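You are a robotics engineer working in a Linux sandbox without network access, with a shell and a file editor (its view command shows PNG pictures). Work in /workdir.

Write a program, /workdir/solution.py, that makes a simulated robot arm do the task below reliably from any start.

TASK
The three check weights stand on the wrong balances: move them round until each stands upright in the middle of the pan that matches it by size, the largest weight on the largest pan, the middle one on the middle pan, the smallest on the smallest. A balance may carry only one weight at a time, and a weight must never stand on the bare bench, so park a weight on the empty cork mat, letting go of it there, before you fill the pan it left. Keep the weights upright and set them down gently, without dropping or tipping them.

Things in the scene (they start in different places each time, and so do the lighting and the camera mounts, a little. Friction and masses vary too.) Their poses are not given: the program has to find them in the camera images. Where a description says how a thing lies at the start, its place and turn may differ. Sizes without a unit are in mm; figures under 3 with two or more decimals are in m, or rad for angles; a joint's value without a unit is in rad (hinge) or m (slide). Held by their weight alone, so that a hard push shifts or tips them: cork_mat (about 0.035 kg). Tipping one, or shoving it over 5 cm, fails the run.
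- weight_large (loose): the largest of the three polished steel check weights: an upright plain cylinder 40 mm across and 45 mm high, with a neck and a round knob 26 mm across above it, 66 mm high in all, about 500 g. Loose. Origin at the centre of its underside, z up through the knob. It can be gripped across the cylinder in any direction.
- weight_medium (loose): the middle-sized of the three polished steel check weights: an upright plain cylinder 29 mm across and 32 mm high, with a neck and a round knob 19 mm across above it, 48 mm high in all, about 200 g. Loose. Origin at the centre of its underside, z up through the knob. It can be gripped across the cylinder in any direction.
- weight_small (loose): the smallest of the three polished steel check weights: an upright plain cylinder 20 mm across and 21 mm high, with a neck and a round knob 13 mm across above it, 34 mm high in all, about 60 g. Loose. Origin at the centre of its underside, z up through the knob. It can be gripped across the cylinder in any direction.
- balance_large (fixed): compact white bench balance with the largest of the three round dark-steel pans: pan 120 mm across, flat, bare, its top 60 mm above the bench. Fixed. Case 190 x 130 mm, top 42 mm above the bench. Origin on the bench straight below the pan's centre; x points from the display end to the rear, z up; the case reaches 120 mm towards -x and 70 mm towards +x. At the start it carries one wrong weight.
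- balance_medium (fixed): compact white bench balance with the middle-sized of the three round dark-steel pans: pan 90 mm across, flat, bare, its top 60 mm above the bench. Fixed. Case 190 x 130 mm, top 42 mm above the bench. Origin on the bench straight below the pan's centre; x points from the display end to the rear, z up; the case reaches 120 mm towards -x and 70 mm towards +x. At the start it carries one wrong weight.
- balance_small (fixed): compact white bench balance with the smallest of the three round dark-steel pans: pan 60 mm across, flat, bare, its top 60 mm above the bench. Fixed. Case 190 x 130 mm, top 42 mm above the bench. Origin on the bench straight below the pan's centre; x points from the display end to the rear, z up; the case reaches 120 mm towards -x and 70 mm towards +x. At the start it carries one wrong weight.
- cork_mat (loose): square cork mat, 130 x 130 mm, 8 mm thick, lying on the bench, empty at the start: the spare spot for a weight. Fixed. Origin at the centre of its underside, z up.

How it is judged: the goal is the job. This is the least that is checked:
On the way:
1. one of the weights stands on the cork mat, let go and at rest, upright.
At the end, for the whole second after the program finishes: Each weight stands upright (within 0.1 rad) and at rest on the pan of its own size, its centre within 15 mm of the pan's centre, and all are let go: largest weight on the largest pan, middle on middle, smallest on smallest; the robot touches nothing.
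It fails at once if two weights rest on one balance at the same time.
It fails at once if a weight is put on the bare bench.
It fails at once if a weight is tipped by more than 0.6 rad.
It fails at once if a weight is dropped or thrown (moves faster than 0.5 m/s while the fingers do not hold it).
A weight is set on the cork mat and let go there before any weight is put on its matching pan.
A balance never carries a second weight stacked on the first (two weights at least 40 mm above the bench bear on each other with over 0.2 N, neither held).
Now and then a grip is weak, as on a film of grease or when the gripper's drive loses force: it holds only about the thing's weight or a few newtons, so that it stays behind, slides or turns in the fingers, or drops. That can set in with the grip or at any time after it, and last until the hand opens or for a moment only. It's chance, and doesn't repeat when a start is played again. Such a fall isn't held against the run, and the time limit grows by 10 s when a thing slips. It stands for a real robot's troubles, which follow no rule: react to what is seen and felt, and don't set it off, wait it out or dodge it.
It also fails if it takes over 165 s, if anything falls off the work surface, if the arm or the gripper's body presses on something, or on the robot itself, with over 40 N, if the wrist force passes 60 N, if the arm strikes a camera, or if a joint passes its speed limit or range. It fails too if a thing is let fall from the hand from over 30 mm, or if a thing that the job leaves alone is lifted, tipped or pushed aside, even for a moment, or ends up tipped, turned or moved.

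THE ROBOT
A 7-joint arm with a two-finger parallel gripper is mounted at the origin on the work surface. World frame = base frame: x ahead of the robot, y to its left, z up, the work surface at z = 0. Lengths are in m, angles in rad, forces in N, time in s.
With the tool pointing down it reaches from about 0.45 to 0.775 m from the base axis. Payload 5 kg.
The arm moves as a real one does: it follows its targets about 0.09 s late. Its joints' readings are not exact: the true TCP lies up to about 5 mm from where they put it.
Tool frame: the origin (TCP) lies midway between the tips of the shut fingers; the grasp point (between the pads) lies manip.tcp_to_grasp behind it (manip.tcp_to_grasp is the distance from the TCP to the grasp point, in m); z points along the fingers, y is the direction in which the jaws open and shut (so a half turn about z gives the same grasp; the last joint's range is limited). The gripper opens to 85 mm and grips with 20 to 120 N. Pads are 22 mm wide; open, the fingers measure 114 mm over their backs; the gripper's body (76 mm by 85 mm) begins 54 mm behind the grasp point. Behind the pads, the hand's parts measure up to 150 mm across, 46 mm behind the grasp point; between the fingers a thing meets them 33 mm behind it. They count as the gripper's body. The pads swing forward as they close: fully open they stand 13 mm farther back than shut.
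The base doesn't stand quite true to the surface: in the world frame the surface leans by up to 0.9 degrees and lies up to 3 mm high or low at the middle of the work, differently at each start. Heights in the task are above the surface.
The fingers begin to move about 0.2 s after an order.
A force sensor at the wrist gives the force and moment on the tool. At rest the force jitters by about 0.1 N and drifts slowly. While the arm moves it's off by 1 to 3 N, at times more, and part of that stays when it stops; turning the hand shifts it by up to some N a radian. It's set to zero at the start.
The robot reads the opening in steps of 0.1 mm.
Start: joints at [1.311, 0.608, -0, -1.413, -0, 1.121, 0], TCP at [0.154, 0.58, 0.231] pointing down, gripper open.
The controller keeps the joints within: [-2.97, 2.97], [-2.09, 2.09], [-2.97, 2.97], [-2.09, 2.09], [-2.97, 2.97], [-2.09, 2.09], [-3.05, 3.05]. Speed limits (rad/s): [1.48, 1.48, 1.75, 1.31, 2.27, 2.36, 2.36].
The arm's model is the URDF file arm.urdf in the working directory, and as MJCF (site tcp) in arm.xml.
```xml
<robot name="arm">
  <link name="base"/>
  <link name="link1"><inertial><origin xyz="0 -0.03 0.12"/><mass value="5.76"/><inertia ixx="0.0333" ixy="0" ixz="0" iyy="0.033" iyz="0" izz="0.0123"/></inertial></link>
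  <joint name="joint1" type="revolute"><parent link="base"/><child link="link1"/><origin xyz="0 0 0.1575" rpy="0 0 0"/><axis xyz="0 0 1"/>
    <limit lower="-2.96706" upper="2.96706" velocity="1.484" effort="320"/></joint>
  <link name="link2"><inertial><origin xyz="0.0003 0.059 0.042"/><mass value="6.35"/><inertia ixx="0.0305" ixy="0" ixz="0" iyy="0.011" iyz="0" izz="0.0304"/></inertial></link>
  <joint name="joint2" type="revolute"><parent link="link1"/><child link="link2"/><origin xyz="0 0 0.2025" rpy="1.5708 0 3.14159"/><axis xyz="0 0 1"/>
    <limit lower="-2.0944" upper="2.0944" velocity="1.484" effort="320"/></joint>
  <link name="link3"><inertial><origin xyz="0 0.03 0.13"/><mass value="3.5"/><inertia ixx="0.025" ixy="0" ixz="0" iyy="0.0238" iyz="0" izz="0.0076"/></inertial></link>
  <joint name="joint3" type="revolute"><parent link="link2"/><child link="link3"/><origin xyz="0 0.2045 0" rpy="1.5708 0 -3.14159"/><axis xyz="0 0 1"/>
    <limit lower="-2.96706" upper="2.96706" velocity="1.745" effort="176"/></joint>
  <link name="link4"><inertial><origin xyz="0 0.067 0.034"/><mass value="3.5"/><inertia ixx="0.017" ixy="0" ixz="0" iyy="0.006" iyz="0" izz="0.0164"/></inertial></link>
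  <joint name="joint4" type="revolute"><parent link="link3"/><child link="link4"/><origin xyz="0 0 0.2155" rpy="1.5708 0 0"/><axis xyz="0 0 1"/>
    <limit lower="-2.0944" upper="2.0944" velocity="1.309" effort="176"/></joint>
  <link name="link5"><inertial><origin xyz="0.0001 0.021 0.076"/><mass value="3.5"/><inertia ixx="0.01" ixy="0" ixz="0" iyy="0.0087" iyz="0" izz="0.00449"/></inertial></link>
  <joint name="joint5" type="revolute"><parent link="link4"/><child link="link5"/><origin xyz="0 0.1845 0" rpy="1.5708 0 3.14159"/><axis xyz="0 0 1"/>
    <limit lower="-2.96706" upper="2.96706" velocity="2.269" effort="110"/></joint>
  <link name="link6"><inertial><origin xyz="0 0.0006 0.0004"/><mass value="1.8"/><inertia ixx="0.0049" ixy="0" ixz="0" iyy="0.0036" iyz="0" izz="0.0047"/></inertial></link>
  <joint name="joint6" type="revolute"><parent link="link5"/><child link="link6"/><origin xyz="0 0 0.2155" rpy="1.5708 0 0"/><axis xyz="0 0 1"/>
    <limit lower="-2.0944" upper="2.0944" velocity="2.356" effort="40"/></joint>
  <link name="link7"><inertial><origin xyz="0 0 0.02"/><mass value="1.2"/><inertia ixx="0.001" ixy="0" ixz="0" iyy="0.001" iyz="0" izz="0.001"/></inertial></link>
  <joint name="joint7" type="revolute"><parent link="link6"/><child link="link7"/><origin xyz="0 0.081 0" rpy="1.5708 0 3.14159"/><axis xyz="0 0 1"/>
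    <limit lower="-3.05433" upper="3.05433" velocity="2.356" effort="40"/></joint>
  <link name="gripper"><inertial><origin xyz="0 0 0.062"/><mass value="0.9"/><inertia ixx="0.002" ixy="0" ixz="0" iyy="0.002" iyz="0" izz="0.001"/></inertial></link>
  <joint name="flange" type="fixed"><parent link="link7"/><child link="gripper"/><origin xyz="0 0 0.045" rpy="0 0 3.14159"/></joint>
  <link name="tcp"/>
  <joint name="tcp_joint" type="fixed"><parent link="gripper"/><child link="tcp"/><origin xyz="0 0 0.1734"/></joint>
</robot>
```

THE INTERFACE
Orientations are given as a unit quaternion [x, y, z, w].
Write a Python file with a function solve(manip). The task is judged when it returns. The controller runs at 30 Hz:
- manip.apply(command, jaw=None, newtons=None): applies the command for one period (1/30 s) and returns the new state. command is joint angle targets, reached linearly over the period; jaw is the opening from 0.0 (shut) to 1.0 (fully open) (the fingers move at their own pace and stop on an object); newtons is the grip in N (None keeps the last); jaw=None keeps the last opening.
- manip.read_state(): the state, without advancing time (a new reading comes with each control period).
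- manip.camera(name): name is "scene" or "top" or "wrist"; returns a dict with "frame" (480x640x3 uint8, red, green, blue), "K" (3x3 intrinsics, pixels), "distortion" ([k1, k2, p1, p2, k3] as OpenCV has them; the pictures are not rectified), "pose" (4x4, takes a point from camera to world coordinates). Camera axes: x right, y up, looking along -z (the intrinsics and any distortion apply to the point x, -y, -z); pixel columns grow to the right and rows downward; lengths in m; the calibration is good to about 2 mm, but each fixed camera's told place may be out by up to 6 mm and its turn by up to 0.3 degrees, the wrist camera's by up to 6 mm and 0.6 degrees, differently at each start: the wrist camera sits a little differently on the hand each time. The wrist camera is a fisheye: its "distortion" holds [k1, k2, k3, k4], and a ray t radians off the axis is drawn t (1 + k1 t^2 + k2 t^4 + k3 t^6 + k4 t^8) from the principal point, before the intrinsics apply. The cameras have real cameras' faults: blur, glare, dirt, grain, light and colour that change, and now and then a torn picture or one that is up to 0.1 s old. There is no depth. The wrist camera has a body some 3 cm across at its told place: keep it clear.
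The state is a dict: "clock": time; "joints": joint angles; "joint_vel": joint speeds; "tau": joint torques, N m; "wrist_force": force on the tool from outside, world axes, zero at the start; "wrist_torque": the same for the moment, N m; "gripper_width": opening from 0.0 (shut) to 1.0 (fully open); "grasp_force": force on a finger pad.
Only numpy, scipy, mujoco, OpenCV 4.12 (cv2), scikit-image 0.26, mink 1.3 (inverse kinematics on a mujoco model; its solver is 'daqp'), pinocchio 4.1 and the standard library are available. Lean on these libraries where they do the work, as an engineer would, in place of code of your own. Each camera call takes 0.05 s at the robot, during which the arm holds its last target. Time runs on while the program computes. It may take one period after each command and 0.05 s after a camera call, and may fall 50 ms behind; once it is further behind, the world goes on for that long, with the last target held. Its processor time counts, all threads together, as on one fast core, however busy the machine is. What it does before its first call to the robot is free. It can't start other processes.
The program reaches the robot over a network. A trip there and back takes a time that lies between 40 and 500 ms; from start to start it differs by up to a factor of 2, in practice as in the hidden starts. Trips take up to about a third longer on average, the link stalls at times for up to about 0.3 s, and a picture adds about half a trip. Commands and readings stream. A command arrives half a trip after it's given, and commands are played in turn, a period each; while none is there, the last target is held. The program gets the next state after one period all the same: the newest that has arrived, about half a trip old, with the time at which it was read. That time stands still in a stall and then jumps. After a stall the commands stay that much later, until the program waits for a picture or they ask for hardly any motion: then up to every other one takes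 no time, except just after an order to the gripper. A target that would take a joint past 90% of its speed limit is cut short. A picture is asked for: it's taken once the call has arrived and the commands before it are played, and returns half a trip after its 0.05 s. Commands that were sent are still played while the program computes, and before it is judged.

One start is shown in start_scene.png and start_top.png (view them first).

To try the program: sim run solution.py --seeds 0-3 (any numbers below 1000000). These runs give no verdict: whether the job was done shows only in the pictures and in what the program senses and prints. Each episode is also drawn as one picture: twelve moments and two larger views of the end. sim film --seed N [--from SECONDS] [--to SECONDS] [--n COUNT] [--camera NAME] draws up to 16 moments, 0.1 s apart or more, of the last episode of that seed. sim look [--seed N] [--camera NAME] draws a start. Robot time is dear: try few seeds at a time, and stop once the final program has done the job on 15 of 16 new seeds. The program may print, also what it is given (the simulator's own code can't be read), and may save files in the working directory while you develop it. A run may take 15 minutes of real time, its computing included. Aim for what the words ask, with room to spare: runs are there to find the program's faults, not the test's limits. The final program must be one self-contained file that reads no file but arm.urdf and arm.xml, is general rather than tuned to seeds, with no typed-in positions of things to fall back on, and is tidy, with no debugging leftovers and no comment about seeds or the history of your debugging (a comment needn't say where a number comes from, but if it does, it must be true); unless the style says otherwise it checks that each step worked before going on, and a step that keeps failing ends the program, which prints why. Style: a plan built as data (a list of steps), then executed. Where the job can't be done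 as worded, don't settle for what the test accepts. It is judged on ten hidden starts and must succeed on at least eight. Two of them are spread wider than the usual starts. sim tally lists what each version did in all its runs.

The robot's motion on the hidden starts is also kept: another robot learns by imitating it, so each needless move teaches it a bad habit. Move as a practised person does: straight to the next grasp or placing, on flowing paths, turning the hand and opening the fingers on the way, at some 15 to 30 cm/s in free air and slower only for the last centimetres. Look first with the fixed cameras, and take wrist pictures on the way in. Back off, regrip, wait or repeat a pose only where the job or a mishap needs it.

```bash
cd /workdir; ls -la; cat arm.xml; sim --help; nproc
```

View /workdir/start_scene.png

View /workdir/start_top.png

```text
total 976
drwxr-xr-x  3 agent agent   4096 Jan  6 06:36 .
drwxr-xr-x 23 root  root    4096 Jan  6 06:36 ..
-rw-r--r--  1 agent agent   3293 Jan  1  1970 arm.urdf
-rw-r--r--  1 agent agent   2247 Jan  1  1970 arm.xml
drwxr-xr-x  2 agent agent   4096 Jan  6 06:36 pics
-rw-r--r--  1 agent agent 528402 Jan  1  1970 start_scene.png
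-rw-r--r--  1 agent agent 443963 Jan  1  1970 start_top.png
<mujoco model="arm">
  <compiler angle="radian" eulerseq="XYZ"/>
  <worldbody>
    <body name="link1" pos="0 0 0.1575" euler="0 0 0">
      <joint name="joint1" axis="0 0 1" range="-2.96706 2.96706" armature="6.59"/>
      <inertial pos="0 -0.03 0.12" mass="5.76" fullinertia="0.0333 0.033 0.0123 0 0 0"/>
      <body name="link2" pos="0 0 0.2025" euler="1.5708 0 3.14159">
        <joint name="joint2" axis="0 0 1" range="-2.0944 2.0944" armature="6.58"/>
        <inertial pos="0.0003 0.059 0.042" mass="6.35" fullinertia="0.0305 0.011 0.0304 0 0 0"/>
        <body name="link3" pos="0 0.2045 0" euler="1.5708 0 -3.14159">
          <joint name="joint3" axis="0 0 1" range="-2.96706 2.96706" armature="3.12"/>
          <inertial pos="0 0.03 0.13" mass="3.5" fullinertia="0.025 0.0238 0.0076 0 0 0"/>
          <body name="link4" pos="0 0 0.2155" euler="1.5708 0 0">
            <joint name="joint4" axis="0 0 1" range="-2.0944 2.0944" armature="3.12"/>
            <inertial pos="0 0.067 0.034" mass="3.5" fullinertia="0.017 0.006 0.0164 0 0 0"/>
            <body name="link5" pos="0 0.1845 0" euler="1.5708 0 3.14159">
              <joint name="joint5" axis="0 0 1" range="-2.96706 2.96706" armature="1.76"/>
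              <inertial pos="0.0001 0.021 0.076" mass="3.5" fullinertia="0.01 0.0087 0.00449 0 0 0"/>
              <body name="link6" pos="0 0 0.2155" euler="1.5708 0 0">
                <joint name="joint6" axis="0 0 1" range="-2.0944 2.0944" armature="0.512"/>
                <inertial pos="0 0.0006 0.0004" mass="1.8" fullinertia="0.0049 0.0036 0.0047 0 0 0"/>
                <body name="link7" pos="0 0.081 0" euler="1.5708 0 3.14159">
                  <joint name="joint7" axis="0 0 1" range="-3.05433 3.05433" armature="0.504"/>
                  <inertial pos="0 0 0.02" mass="1.2" fullinertia="0.001 0.001 0.001 0 0 0"/>
                  <body name="gripper" pos="0 0 0.045" euler="0 0 3.14159">
                    <inertial pos="0 0 0.062" mass="0.9" diaginertia="0.002 0.002 0.001"/>
                    <site name="tcp" pos="0 0 0.1734"/>
                  </body>
                </body>
              </body>
            </body>
          </body>
        </body>
      </body>
    </body>
  </worldbody>
</mujoco>usage: sim [-h] {run,look,film,tally} ...

positional arguments:
  {run,look,film,tally}

options:
  -h, --help            show this help message and exit
4
```

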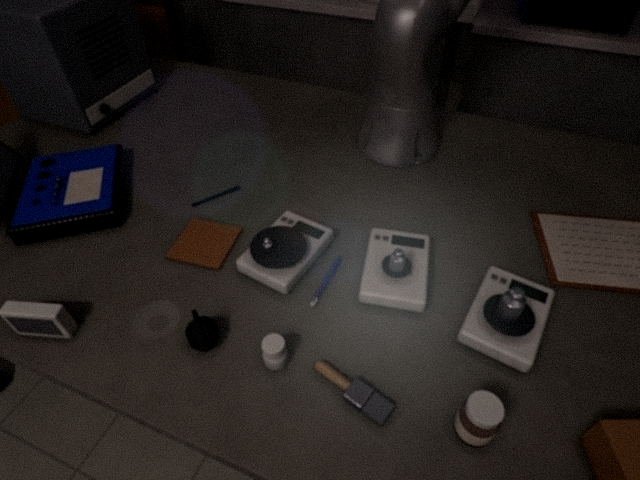

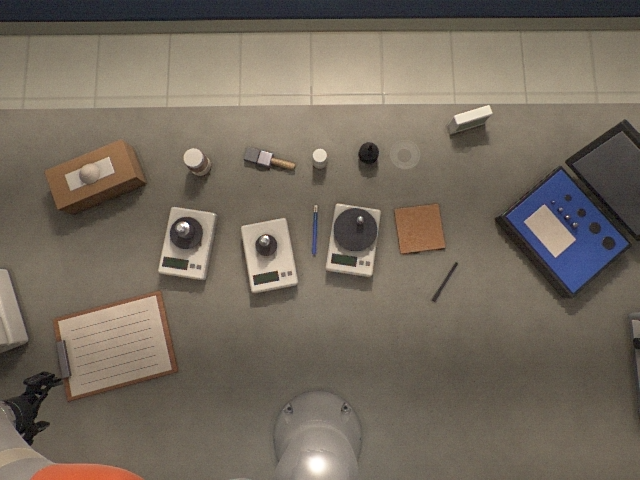

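```bash
cd /workdir; for c in run look film tally; do sim $c --help; done; ls pics; sim tally; python3 -c "import sys;print(sys.version)"; python3 -c "import matplotlib; print('mpl')"
```

```text
usage: sim run [-h] [--seeds SEEDS] [--film] program

positional arguments:
  program

options:
  -h, --help     show this help message and exit
  --seeds SEEDS
  --film
usage: sim look [-h] [--seed SEED] [--camera CAMERA]

options:
  -h, --help       show this help message and exit
  --seed SEED
  --camera CAMERA
usage: sim film [-h] [--seed SEED] [--from START] [--to STOP] [--n N]
                [--camera CAMERA]

options:
  -h, --help       show this help message and exit
  --seed SEED
  --from START
  --to STOP
  --n N
  --camera CAMERA
usage: sim tally [-h] [program]

positional arguments:
  program

options:
  -h, --help  show this help message and exit
no runs yet
3.13.15 (main, Aug  5 2026, 12:25:43) [GCC 15.3.0]
Traceback (most recent call last):
  File "<string>", line 1, in <module>
    import matplotlib; print('mpl')
    ^^^^^^^^^^^^^^^^^
ModuleNotFoundError: No module named 'matplotlib'
```

```bash
cd /workdir; time sim look --seed 1; time sim look --seed 1 --camera wrist; sim look --seed 2 --camera top; ls pics
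```

```text
picture: /workdir/pics/look_1.png
picture: /workdir/pics/look_2.png
picture: /workdir/pics/look_3.png
look_1.png
look_2.png
look_3.png

real	0m2.307s
user	0m0.020s
sys	0m0.019s

real	0m0.794s
user	0m0.028s
sys	0m0.008s
```

View /workdir/pics/look_1.png

View /workdir/pics/look_2.png

View /workdir/pics/look_3.png

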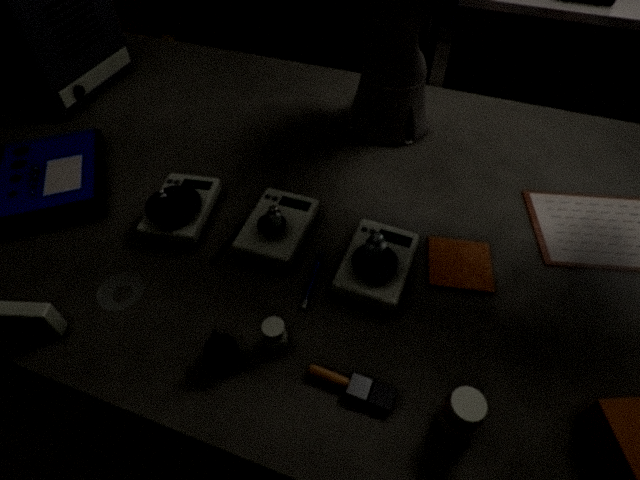

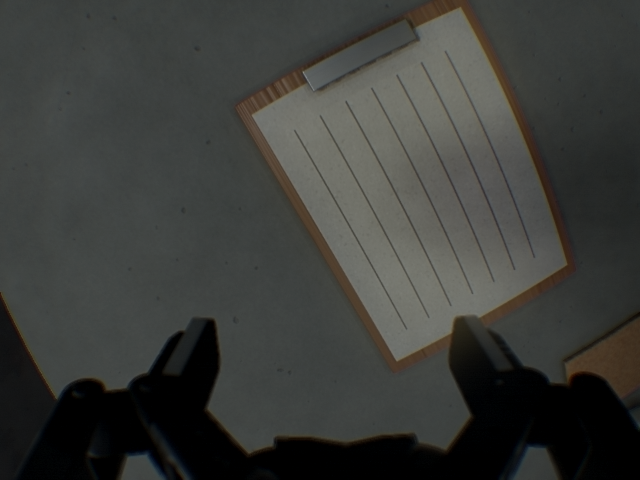

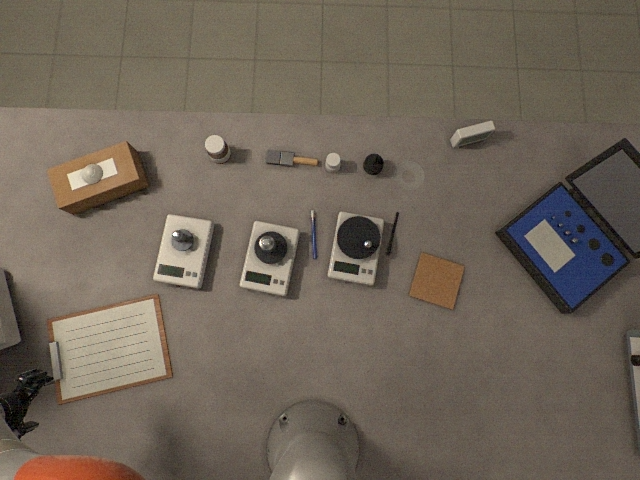

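```bash
mkdir -p /workdir/dev/data; cd /workdir; cat > dev/cap.py <<'E'
import pickle, time, os, numpy as np
def solve(manip):
    print([a for a in dir(manip) if not a.startswith('_')], manip.tcp_to_grasp)
    out={'state':manip.read_state()}
    print(out['state'])
    for i,n in enumerate(['top','scene','wrist','top','scene']):
        c=manip.camera(n); out.setdefault(n,[]).append(c)
        print(n, manip.read_state()['clock'], list(c.keys()))
        if i<3: print(np.round(c['K'],2).tolist(), c['distortion'], np.round(c['pose'],4).tolist())
    k=len(os.listdir('dev/data'))
    pickle.dump(out,open('dev/data/cap_%d_%d.pkl'%(time.time(),os.getpid()),'wb'))
E
time sim run dev/cap.py --seeds 0-3; ls dev/data pics
```

```text
seed 0: ran (2.4 s)
  peaks (forces smoothed over 0.04 s; joint_speed as a share of its limit): {'wrist_N': 0.03, 'joint_speed': 0.0}
  printed:
    ['IKError', 'apply', 'camera', 'read_state', 'tcp_to_grasp'] 0.0187
    {'clock': 0.0, 'joints': array([ 1.31099853e+00,  6.07799328e-01,  2.89797149e-06, -1.41319915e+00,
           -4.46345190e-08,  1.12059725e+00,  2.75331914e-06]), 'joint_vel': array([-0.00372823, -0.00119762, -0.00327452,  0.00012426,  0.0017336 ,
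            0.00549191,  0.00052797]), 'tau': array([-2.13523816e-01, -5.85335479e+01, -5.32348430e-01,  2.36976968e+01,
           -6.54219367e-01,  4.15941716e-02,  5.57869062e-02]), 'wrist_force': array([0., 0., 0.]), 'wrist_torque': array([-0.00419257, -0.00271191, -0.0063063 ]), 'grasp_force': 0.0, 'gripper_width': 1.0003278688524588}
    top 0.1667 ['frame', 'K', 'distortion', 'pose']
    [[431.4, 0.0, 329.15], [0.0, 430.93, 240.1], [0.0, 0.0, 1.0]] [-5.457e-02  6.415e-02  2.800e-04 -1.000e-05 -2.073e-02] [[-0.0073, 0.985, -0.1722, 0.3559], [-1.0, -0.0083, -0.0052, -0.0416], [-0.0065, 0.1722, 0.985, 1.193], [0.0, 0.0, 0.0, 1.0]]
    scene 0.3917 ['frame', 'K', 'distortion', 'pose']
    [[429.8, 0.0, 320.5], [0.0, 429.6, 239.9], [0.0, 0.0, 1.0]] [-0.028   0.0185  0.      0.      0.    ] [[-0.3858, -0.705, 0.5951, 1.0722], [0.9225, -0.3054, 0.2363, 0.1917], [0.0152, 0.6401, 0.7682, 0.75], [0.0, 0.0, 0.0, 1.0]]
    wrist 0.6083 ['frame', 'K', 'distortion', 'pose']
    [[419.3, 0.0, 319.5], [0.0, 419.0, 239.5], [0.0, 0.0, 1.0]] [-0.012  0.     0.     0.   ] [[0.9667, 0.2444, 0.0757, 0.164], [-0.2559, 0.9232, 0.2867, 0.655], [0.0002, -0.2965, 0.955, 0.3733], [0.0, 0.0, 0.0, 1.0]]
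    top 0.825 ['frame', 'K', 'distortion', 'pose']
    scene 1.05 ['frame', 'K', 'distortion', 'pose']
seed 1: ran (2.43 s)
  peaks (forces smoothed over 0.04 s; joint_speed as a share of its limit): {'wrist_N': 0.04, 'joint_speed': 0.0}
  printed:
    ['IKError', 'apply', 'camera', 'read_state', 'tcp_to_grasp'] 0.0187
    {'clock': 0.0, 'joints': array([ 1.31100031e+00,  6.07800940e-01,  3.23346813e-07, -1.41320088e+00,
            5.78716885e-07,  1.12060195e+00, -6.51410197e-07]), 'joint_vel': array([-0.0033797 , -0.00031607,  0.00405378,  0.00301604,  0.00210381,
            0.00286974,  0.00156853]), 'tau': array([-7.52810357e-01, -5.80531267e+01, -7.56108293e-01,  2.39420955e+01,
           -6.27710406e-01,  3.14471741e-02,  5.47752107e-02]), 'wrist_force': array([0., 0., 0.]), 'wrist_torque': array([ 0.00622312, -0.01423821,  0.00421252]), 'grasp_force': 0.0, 'gripper_width': 1.0003278688524588}
    top 0.1667 ['frame', 'K', 'distortion', 'pose']
    [[431.4, 0.0, 329.15], [0.0, 430.93, 240.1], [0.0, 0.0, 1.0]] [-5.457e-02  6.415e-02  2.800e-04 -1.000e-05 -2.073e-02] [[-0.0199, 0.9855, -0.1686, 0.3532], [-0.9998, -0.0202, 0.0001, -0.02], [-0.0033, 0.1686, 0.9857, 1.2138], [0.0, 0.0, 0.0, 1.0]]
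    scene 0.3833 ['frame', 'K', 'distortion', 'pose']
    [[429.8, 0.0, 320.5], [0.0, 429.6, 239.9], [0.0, 0.0, 1.0]] [-0.028   0.0185  0.      0.      0.    ] [[-0.3369, -0.7026, 0.6268, 1.0836], [0.9415, -0.2586, 0.2162, 0.1771], [0.0101, 0.6629, 0.7486, 0.7003], [0.0, 0.0, 0.0, 1.0]]
    wrist 0.6167 ['frame', 'K', 'distortion', 'pose']
    [[419.3, 0.0, 319.5], [0.0, 419.0, 239.5], [0.0, 0.0, 1.0]] [-0.012  0.     0.     0.   ] [[0.9667, 0.2444, 0.0757, 0.164], [-0.2559, 0.9232, 0.2867, 0.655], [0.0002, -0.2965, 0.955, 0.3733], [0.0, 0.0, 0.0, 1.0]]
    top 0.8417 ['frame', 'K', 'distortion', 'pose']
    scene 1.0667 ['frame', 'K', 'distortion', 'pose']
seed 2: ran (2.43 s)
  peaks (forces smoothed over 0.04 s; joint_speed as a share of its limit): {'wrist_N': 0.03, 'joint_speed': 0.0}
  printed:
    ['IKError', 'apply', 'camera', 'read_state', 'tcp_to_grasp'] 0.0187
    {'clock': 0.0, 'joints': array([ 1.31100266e+00,  6.07801038e-01,  1.55983785e-06, -1.41319928e+00,
           -1.50260480e-06,  1.12060334e+00,  4.47779714e-07]), 'joint_vel': array([ 0.00251843,  0.00184527,  0.00175341, -0.0024267 ,  0.00164715,
            0.00147938,  0.00040515]), 'tau': array([-8.25939163e-02, -5.86221398e+01, -5.32229032e-01,  2.36561923e+01,
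           -6.31120549e-01,  5.33846998e-02, -9.69653603e-03]), 'wrist_force': array([0., 0., 0.]), 'wrist_torque': array([ 0.00156727,  0.00817655, -0.00445326]), 'grasp_force': 0.0, 'gripper_width': 1.0003278688524588}
    top 0.1667 ['frame', 'K', 'distortion', 'pose']
    [[431.4, 0.0, 329.15], [0.0, 430.93, 240.1], [0.0, 0.0, 1.0]] [-5.457e-02  6.415e-02  2.800e-04 -1.000e-05 -2.073e-02] [[0.0143, 0.9838, -0.1789, 0.3463], [-0.9997, 0.0172, 0.0144, -0.0167], [0.0172, 0.1787, 0.9838, 1.2158], [0.0, 0.0, 0.0, 1.0]]
    scene 0.4 ['frame', 'K', 'distortion', 'pose']
    [[429.8, 0.0, 320.5], [0.0, 429.6, 239.9], [0.0, 0.0, 1.0]] [-0.028   0.0185  0.      0.      0.    ] [[-0.3888, -0.7022, 0.5965, 1.0894], [0.9213, -0.2921, 0.2566, 0.1965], [-0.0059, 0.6493, 0.7605, 0.7346], [0.0, 0.0, 0.0, 1.0]]
    wrist 0.6333 ['frame', 'K', 'distortion', 'pose']
    [[419.3, 0.0, 319.5], [0.0, 419.0, 239.5], [0.0, 0.0, 1.0]] [-0.012  0.     0.     0.   ] [[0.9667, 0.2444, 0.0757, 0.164], [-0.2559, 0.9232, 0.2867, 0.655], [0.0002, -0.2965, 0.955, 0.3733], [0.0, 0.0, 0.0, 1.0]]
    top 0.85 ['frame', 'K', 'distortion', 'pose']
    scene 1.075 ['frame', 'K', 'distortion', 'pose']
seed 3: ran (2.17 s)
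  peaks (forces smoothed over 0.04 s; joint_speed as a share of its limit): {'wrist_N': 0.03, 'joint_speed': 0.0}
  printed:
    ['IKError', 'apply', 'camera', 'read_state', 'tcp_to_grasp'] 0.0187
    {'clock': 0.0, 'joints': array([ 1.31100106e+00,  6.07800727e-01, -3.21875850e-07, -1.41319959e+00,
            2.93723275e-06,  1.12060078e+00,  1.07450106e-06]), 'joint_vel': array([ 2.38443413e-04,  2.05809464e-03, -6.69296476e-04, -1.73144664e-03,
           -6.04706937e-05, -1.64277096e-03, -3.61604708e-05]), 'tau': array([  0.75963888, -58.49797473,  -0.12544586,  23.63960109,
            -0.59995243,   0.08074731,   0.06737405]), 'wrist_force': array([0., 0., 0.]), 'wrist_torque': array([-0.00414176, -0.00575779, -0.00880466]), 'grasp_force': 0.0, 'gripper_width': 1.0003278688524588}
    top 0.1333 ['frame', 'K', 'distortion', 'pose']
    [[431.4, 0.0, 329.15], [0.0, 430.93, 240.1], [0.0, 0.0, 1.0]] [-5.457e-02  6.415e-02  2.800e-04 -1.000e-05 -2.073e-02] [[0.0233, 0.9867, -0.161, 0.3445], [-0.9997, 0.0213, -0.0144, -0.0261], [-0.0108, 0.1613, 0.9868, 1.2125], [0.0, 0.0, 0.0, 1.0]]
    scene 0.3083 ['frame', 'K', 'distortion', 'pose']
    [[429.8, 0.0, 320.5], [0.0, 429.6, 239.9], [0.0, 0.0, 1.0]] [-0.028   0.0185  0.      0.      0.    ] [[-0.3738, -0.7165, 0.589, 1.0796], [0.9275, -0.2836, 0.2436, 0.1855], [-0.0074, 0.6374, 0.7705, 0.7393], [0.0, 0.0, 0.0, 1.0]]
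    wrist 0.4833 ['frame', 'K', 'distortion', 'pose']
    [[419.3, 0.0, 319.5], [0.0, 419.0, 239.5], [0.0, 0.0, 1.0]] [-0.012  0.     0.     0.   ] [[0.9667, 0.2444, 0.0757, 0.164], [-0.2559, 0.9232, 0.2867, 0.655], [0.0002, -0.2965, 0.955, 0.3733], [0.0, 0.0, 0.0, 1.0]]
    top 0.65 ['frame', 'K', 'distortion', 'pose']
    scene 0.825 ['frame', 'K', 'distortion', 'pose']
4 run
dev/data:
cap_1799217439_1136.pkl
cap_1799217439_1138.pkl
cap_1799217440_1134.pkl
cap_1799217440_1135.pkl

pics:
look_1.png
look_2.png
look_3.png

real	0m6.326s
user	0m0.029s
sys	0m0.007s
```

```bash
cd /workdir; mkdir -p dev/looks; for s in $(seq 0 39); do for c in top scene; do f=$(sim look --seed $s --camera $c | awk '{print $2}'); mv $f dev/looks/${c}_$s.png; done; done
cat > dev/mont.py <<'E'
import cv2,numpy as np
for c,(y0,y1,x0,x1) in (('top',(130,360,110,510)),('scene',(150,400,100,600))):
  for b in range(2):
    ims=[cv2.imread(f'dev/looks/{c}_{s}.png')[y0:y1,x0:x1] for s in range(b*20,b*20+20)]
    cv2.imwrite(f'dev/m_{c}{b}.png',np.vstack([np.hstack(ims[i*4:i*4+4]) for i in range(5)]))
E
python3 dev/mont.py
```

View /workdir/dev/m_top0.png

View /workdir/dev/m_top1.png

View /workdir/dev/m_scene0.png

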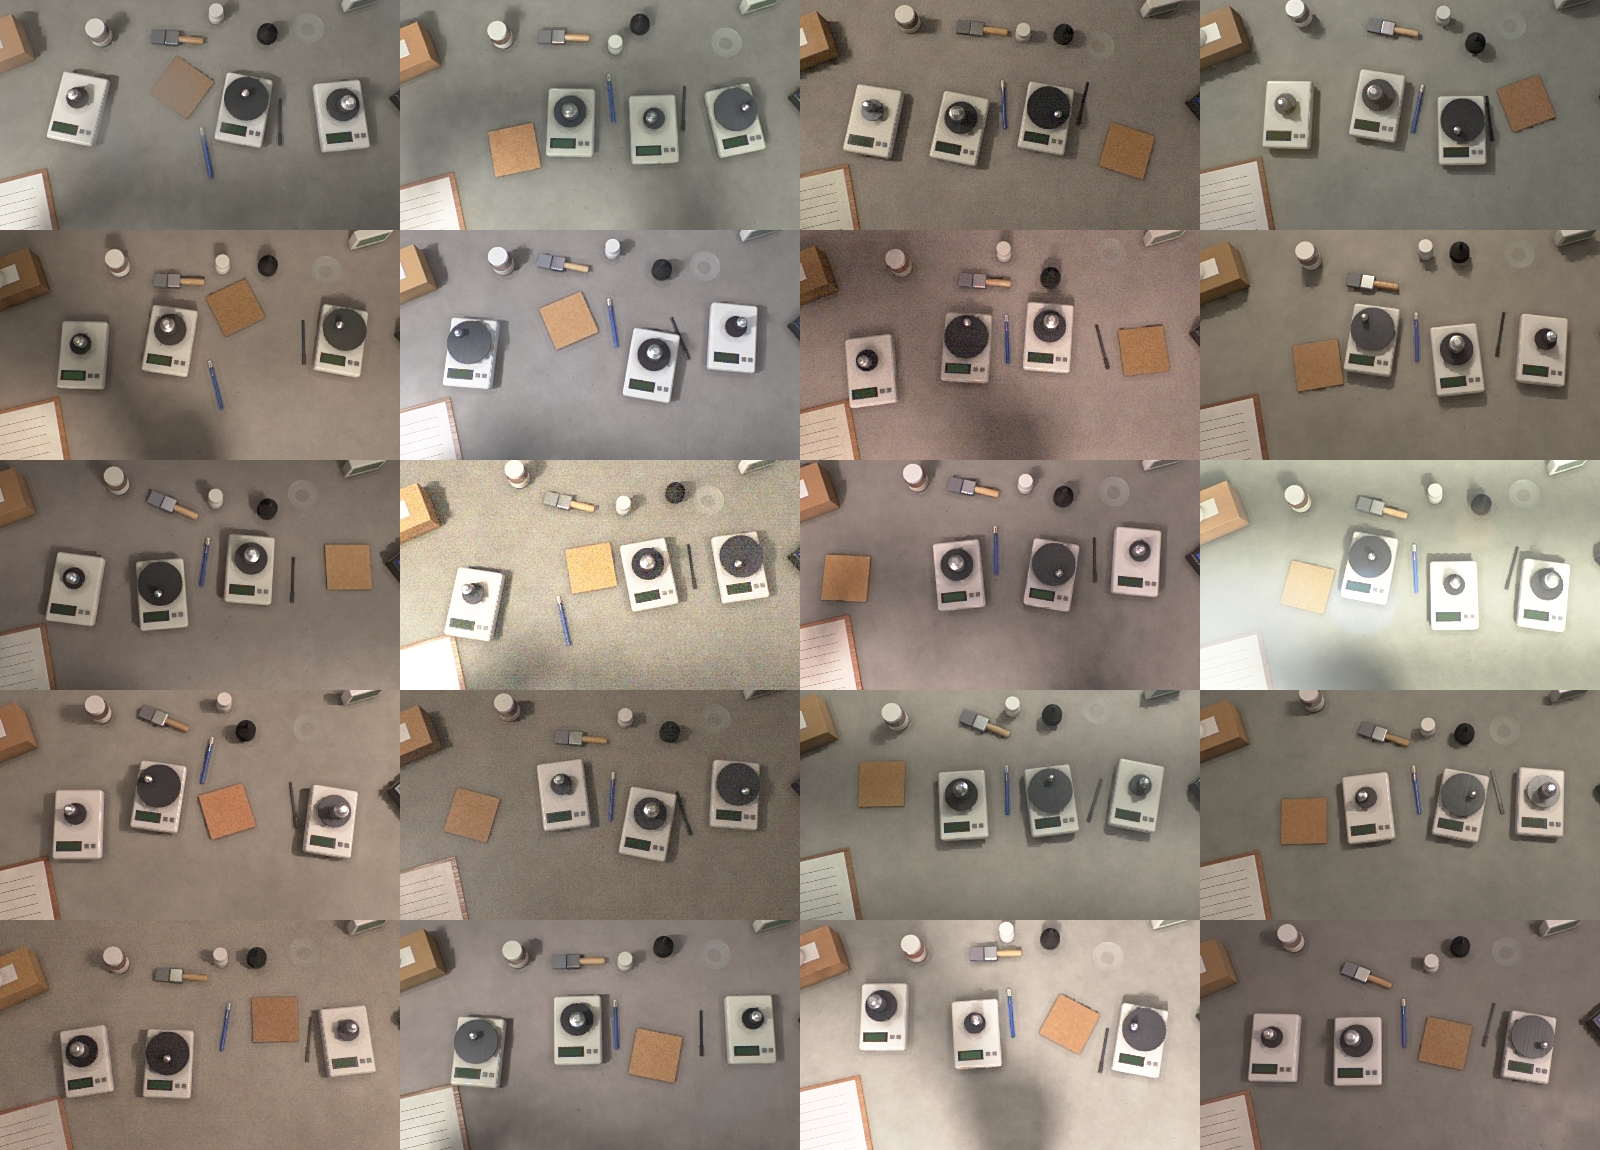

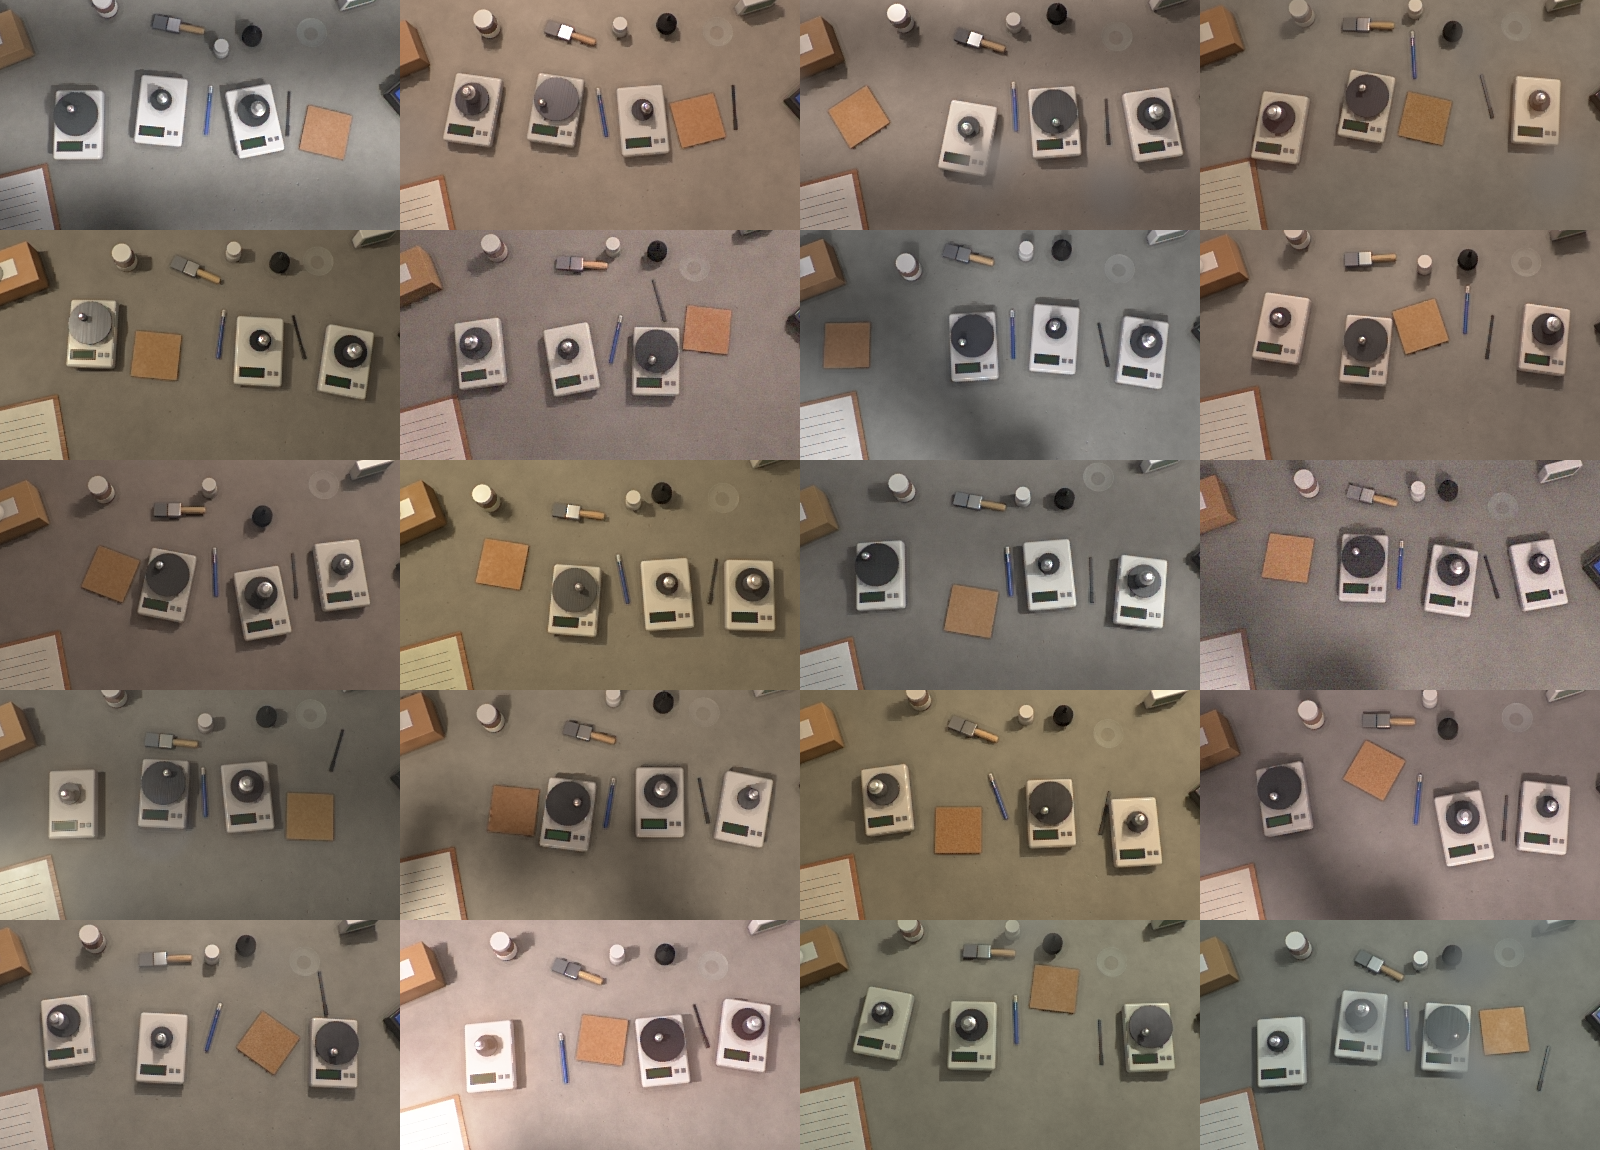

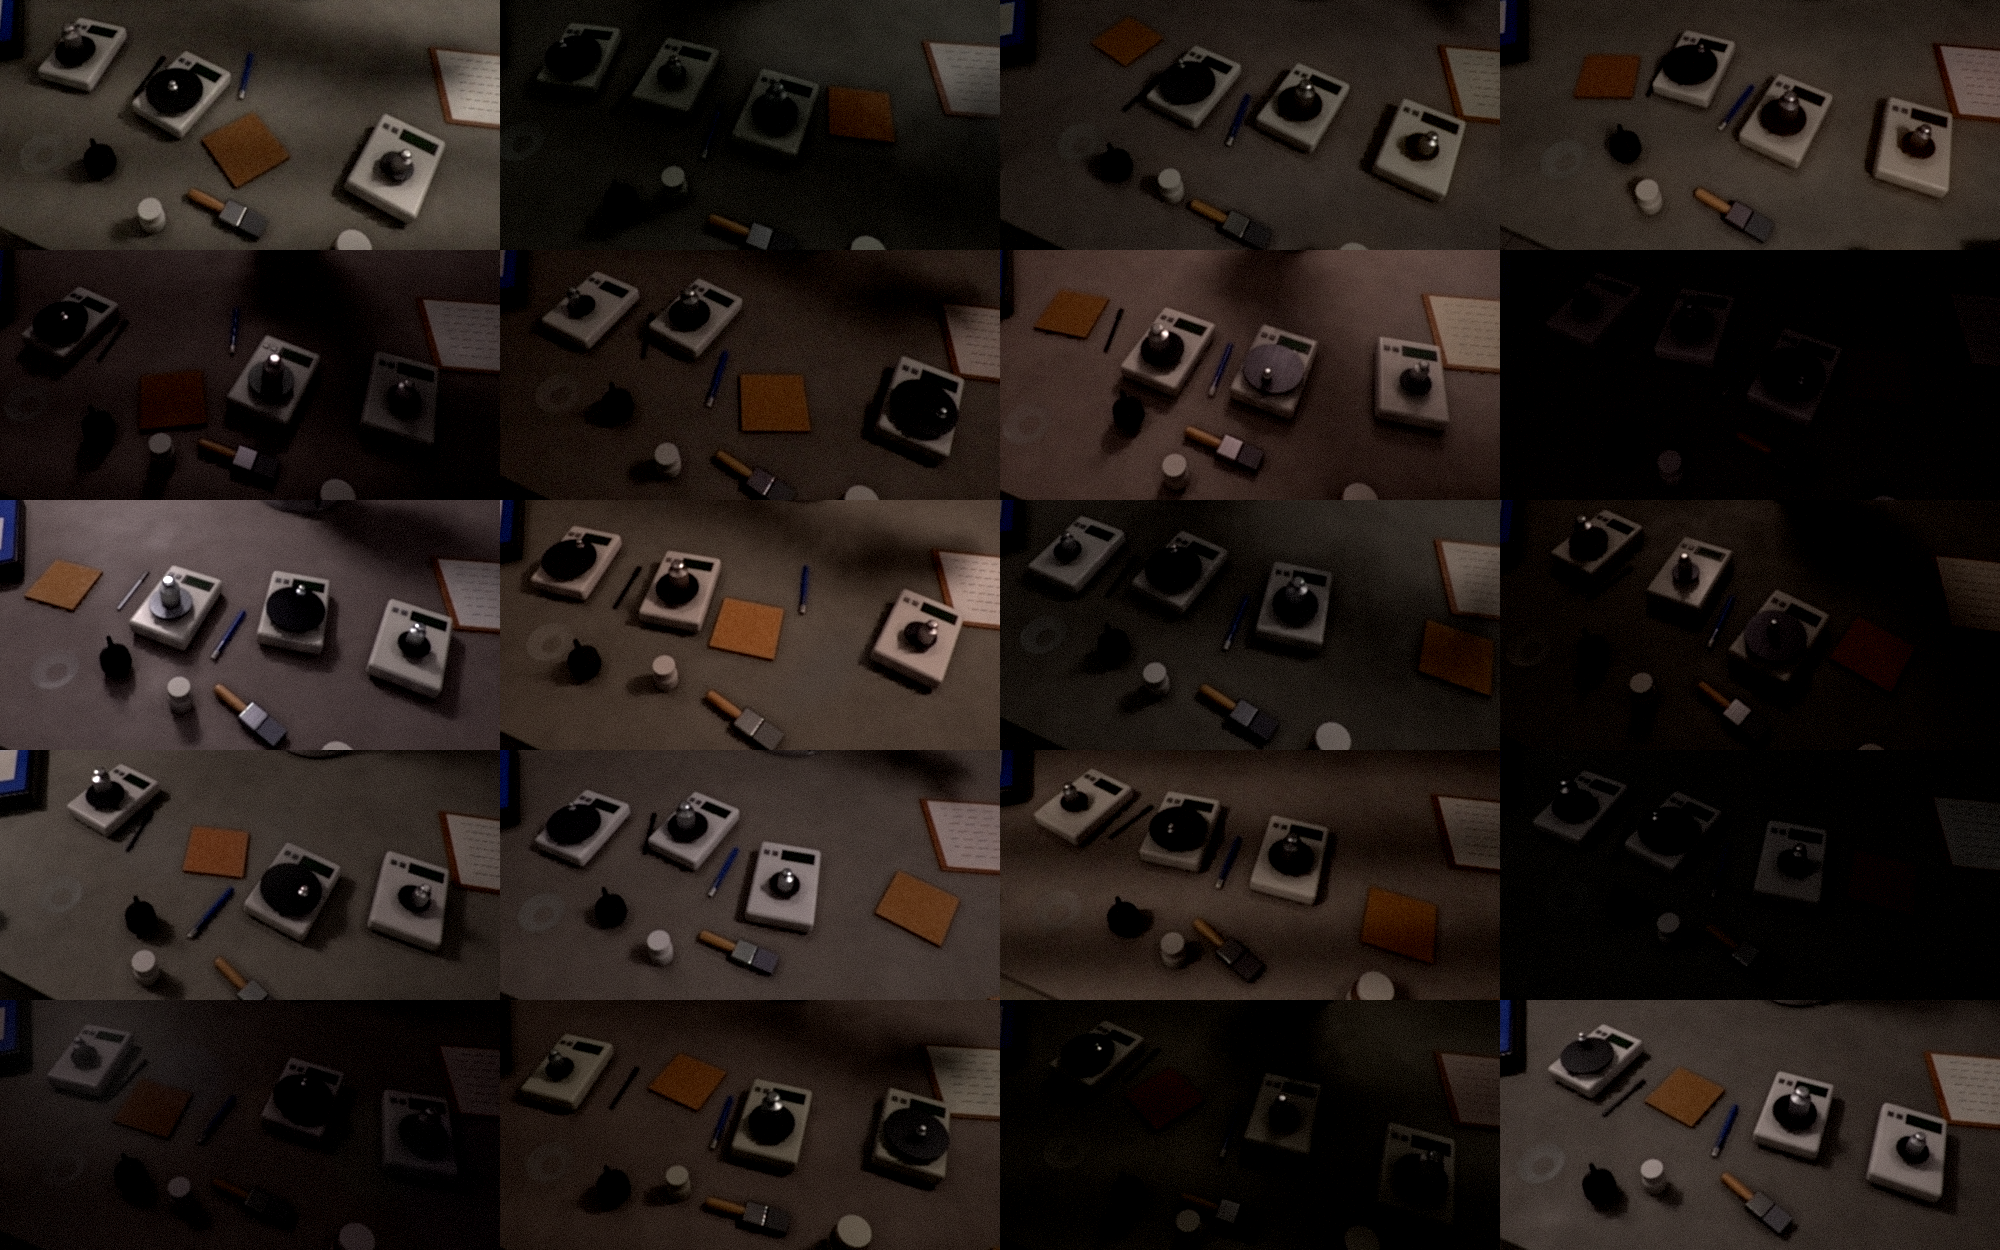

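```bash
cd /workdir; cat > dev/t1.py <<'E'
import pickle,glob,cv2,numpy as np,mujoco
np.set_printoptions(precision=5,suppress=True)
m=mujoco.MjModel.from_xml_path('arm.xml');d=mujoco.MjData(m)
ims=[]
for f in sorted(glob.glob('dev/data/cap*')):
    o=pickle.load(open(f,'rb')); c=o['wrist'][0]
    d.qpos[:]=o['state']['joints'];mujoco.mj_kinematics(m,d)
    T=np.eye(4);T[:3,:3]=d.site_xmat[0].reshape(3,3);T[:3,3]=d.site_xpos[0]
    M=np.linalg.inv(T)@c['pose']
    im=cv2.cvtColor(c['frame'],cv2.COLOR_RGB2BGR)
    im=(255*(im/255.)**0.6).astype(np.uint8)
    big=cv2.resize(im[280:420,130:540],None,fx=4,fy=4,interpolation=cv2.INTER_CUBIC)
    for sx in(-1,1):
      for sy in (-1,1):
       for z in (-.013,-.0505):
        p=np.linalg.inv(M)@[sx*.011,sy*.0425,z,1]; p=p[:3]*[1,-1,-1]
        uv=cv2.fisheye.projectPoints(p.reshape(1,1,3),np.zeros(3),np.zeros(3),c['K'],np.array(c['distortion']))[0].ravel()
        cv2.circle(big,tuple(((uv-[130,280]+.5)*4).astype(int)),3,(0,0,255),-1)
    ims.append(big)
print(T,M)
cv2.imwrite('dev/o.png',np.vstack(ims))
E
python3 dev/t1.py
```

View /workdir/dev/o.png

```text
[[ 0.25688  0.96644 -0.       0.15413]
 [ 0.96644 -0.25688 -0.       0.57985]
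 [-0.00001 -0.      -1.       0.23132]
 [ 0.       0.       0.       1.     ]] [[ 0.00104  0.95503  0.29651  0.07518]
 [ 1.      -0.00092 -0.00053 -0.00973]
 [-0.00023  0.29651 -0.95503 -0.14194]
 [ 0.       0.       0.       1.     ]]
```

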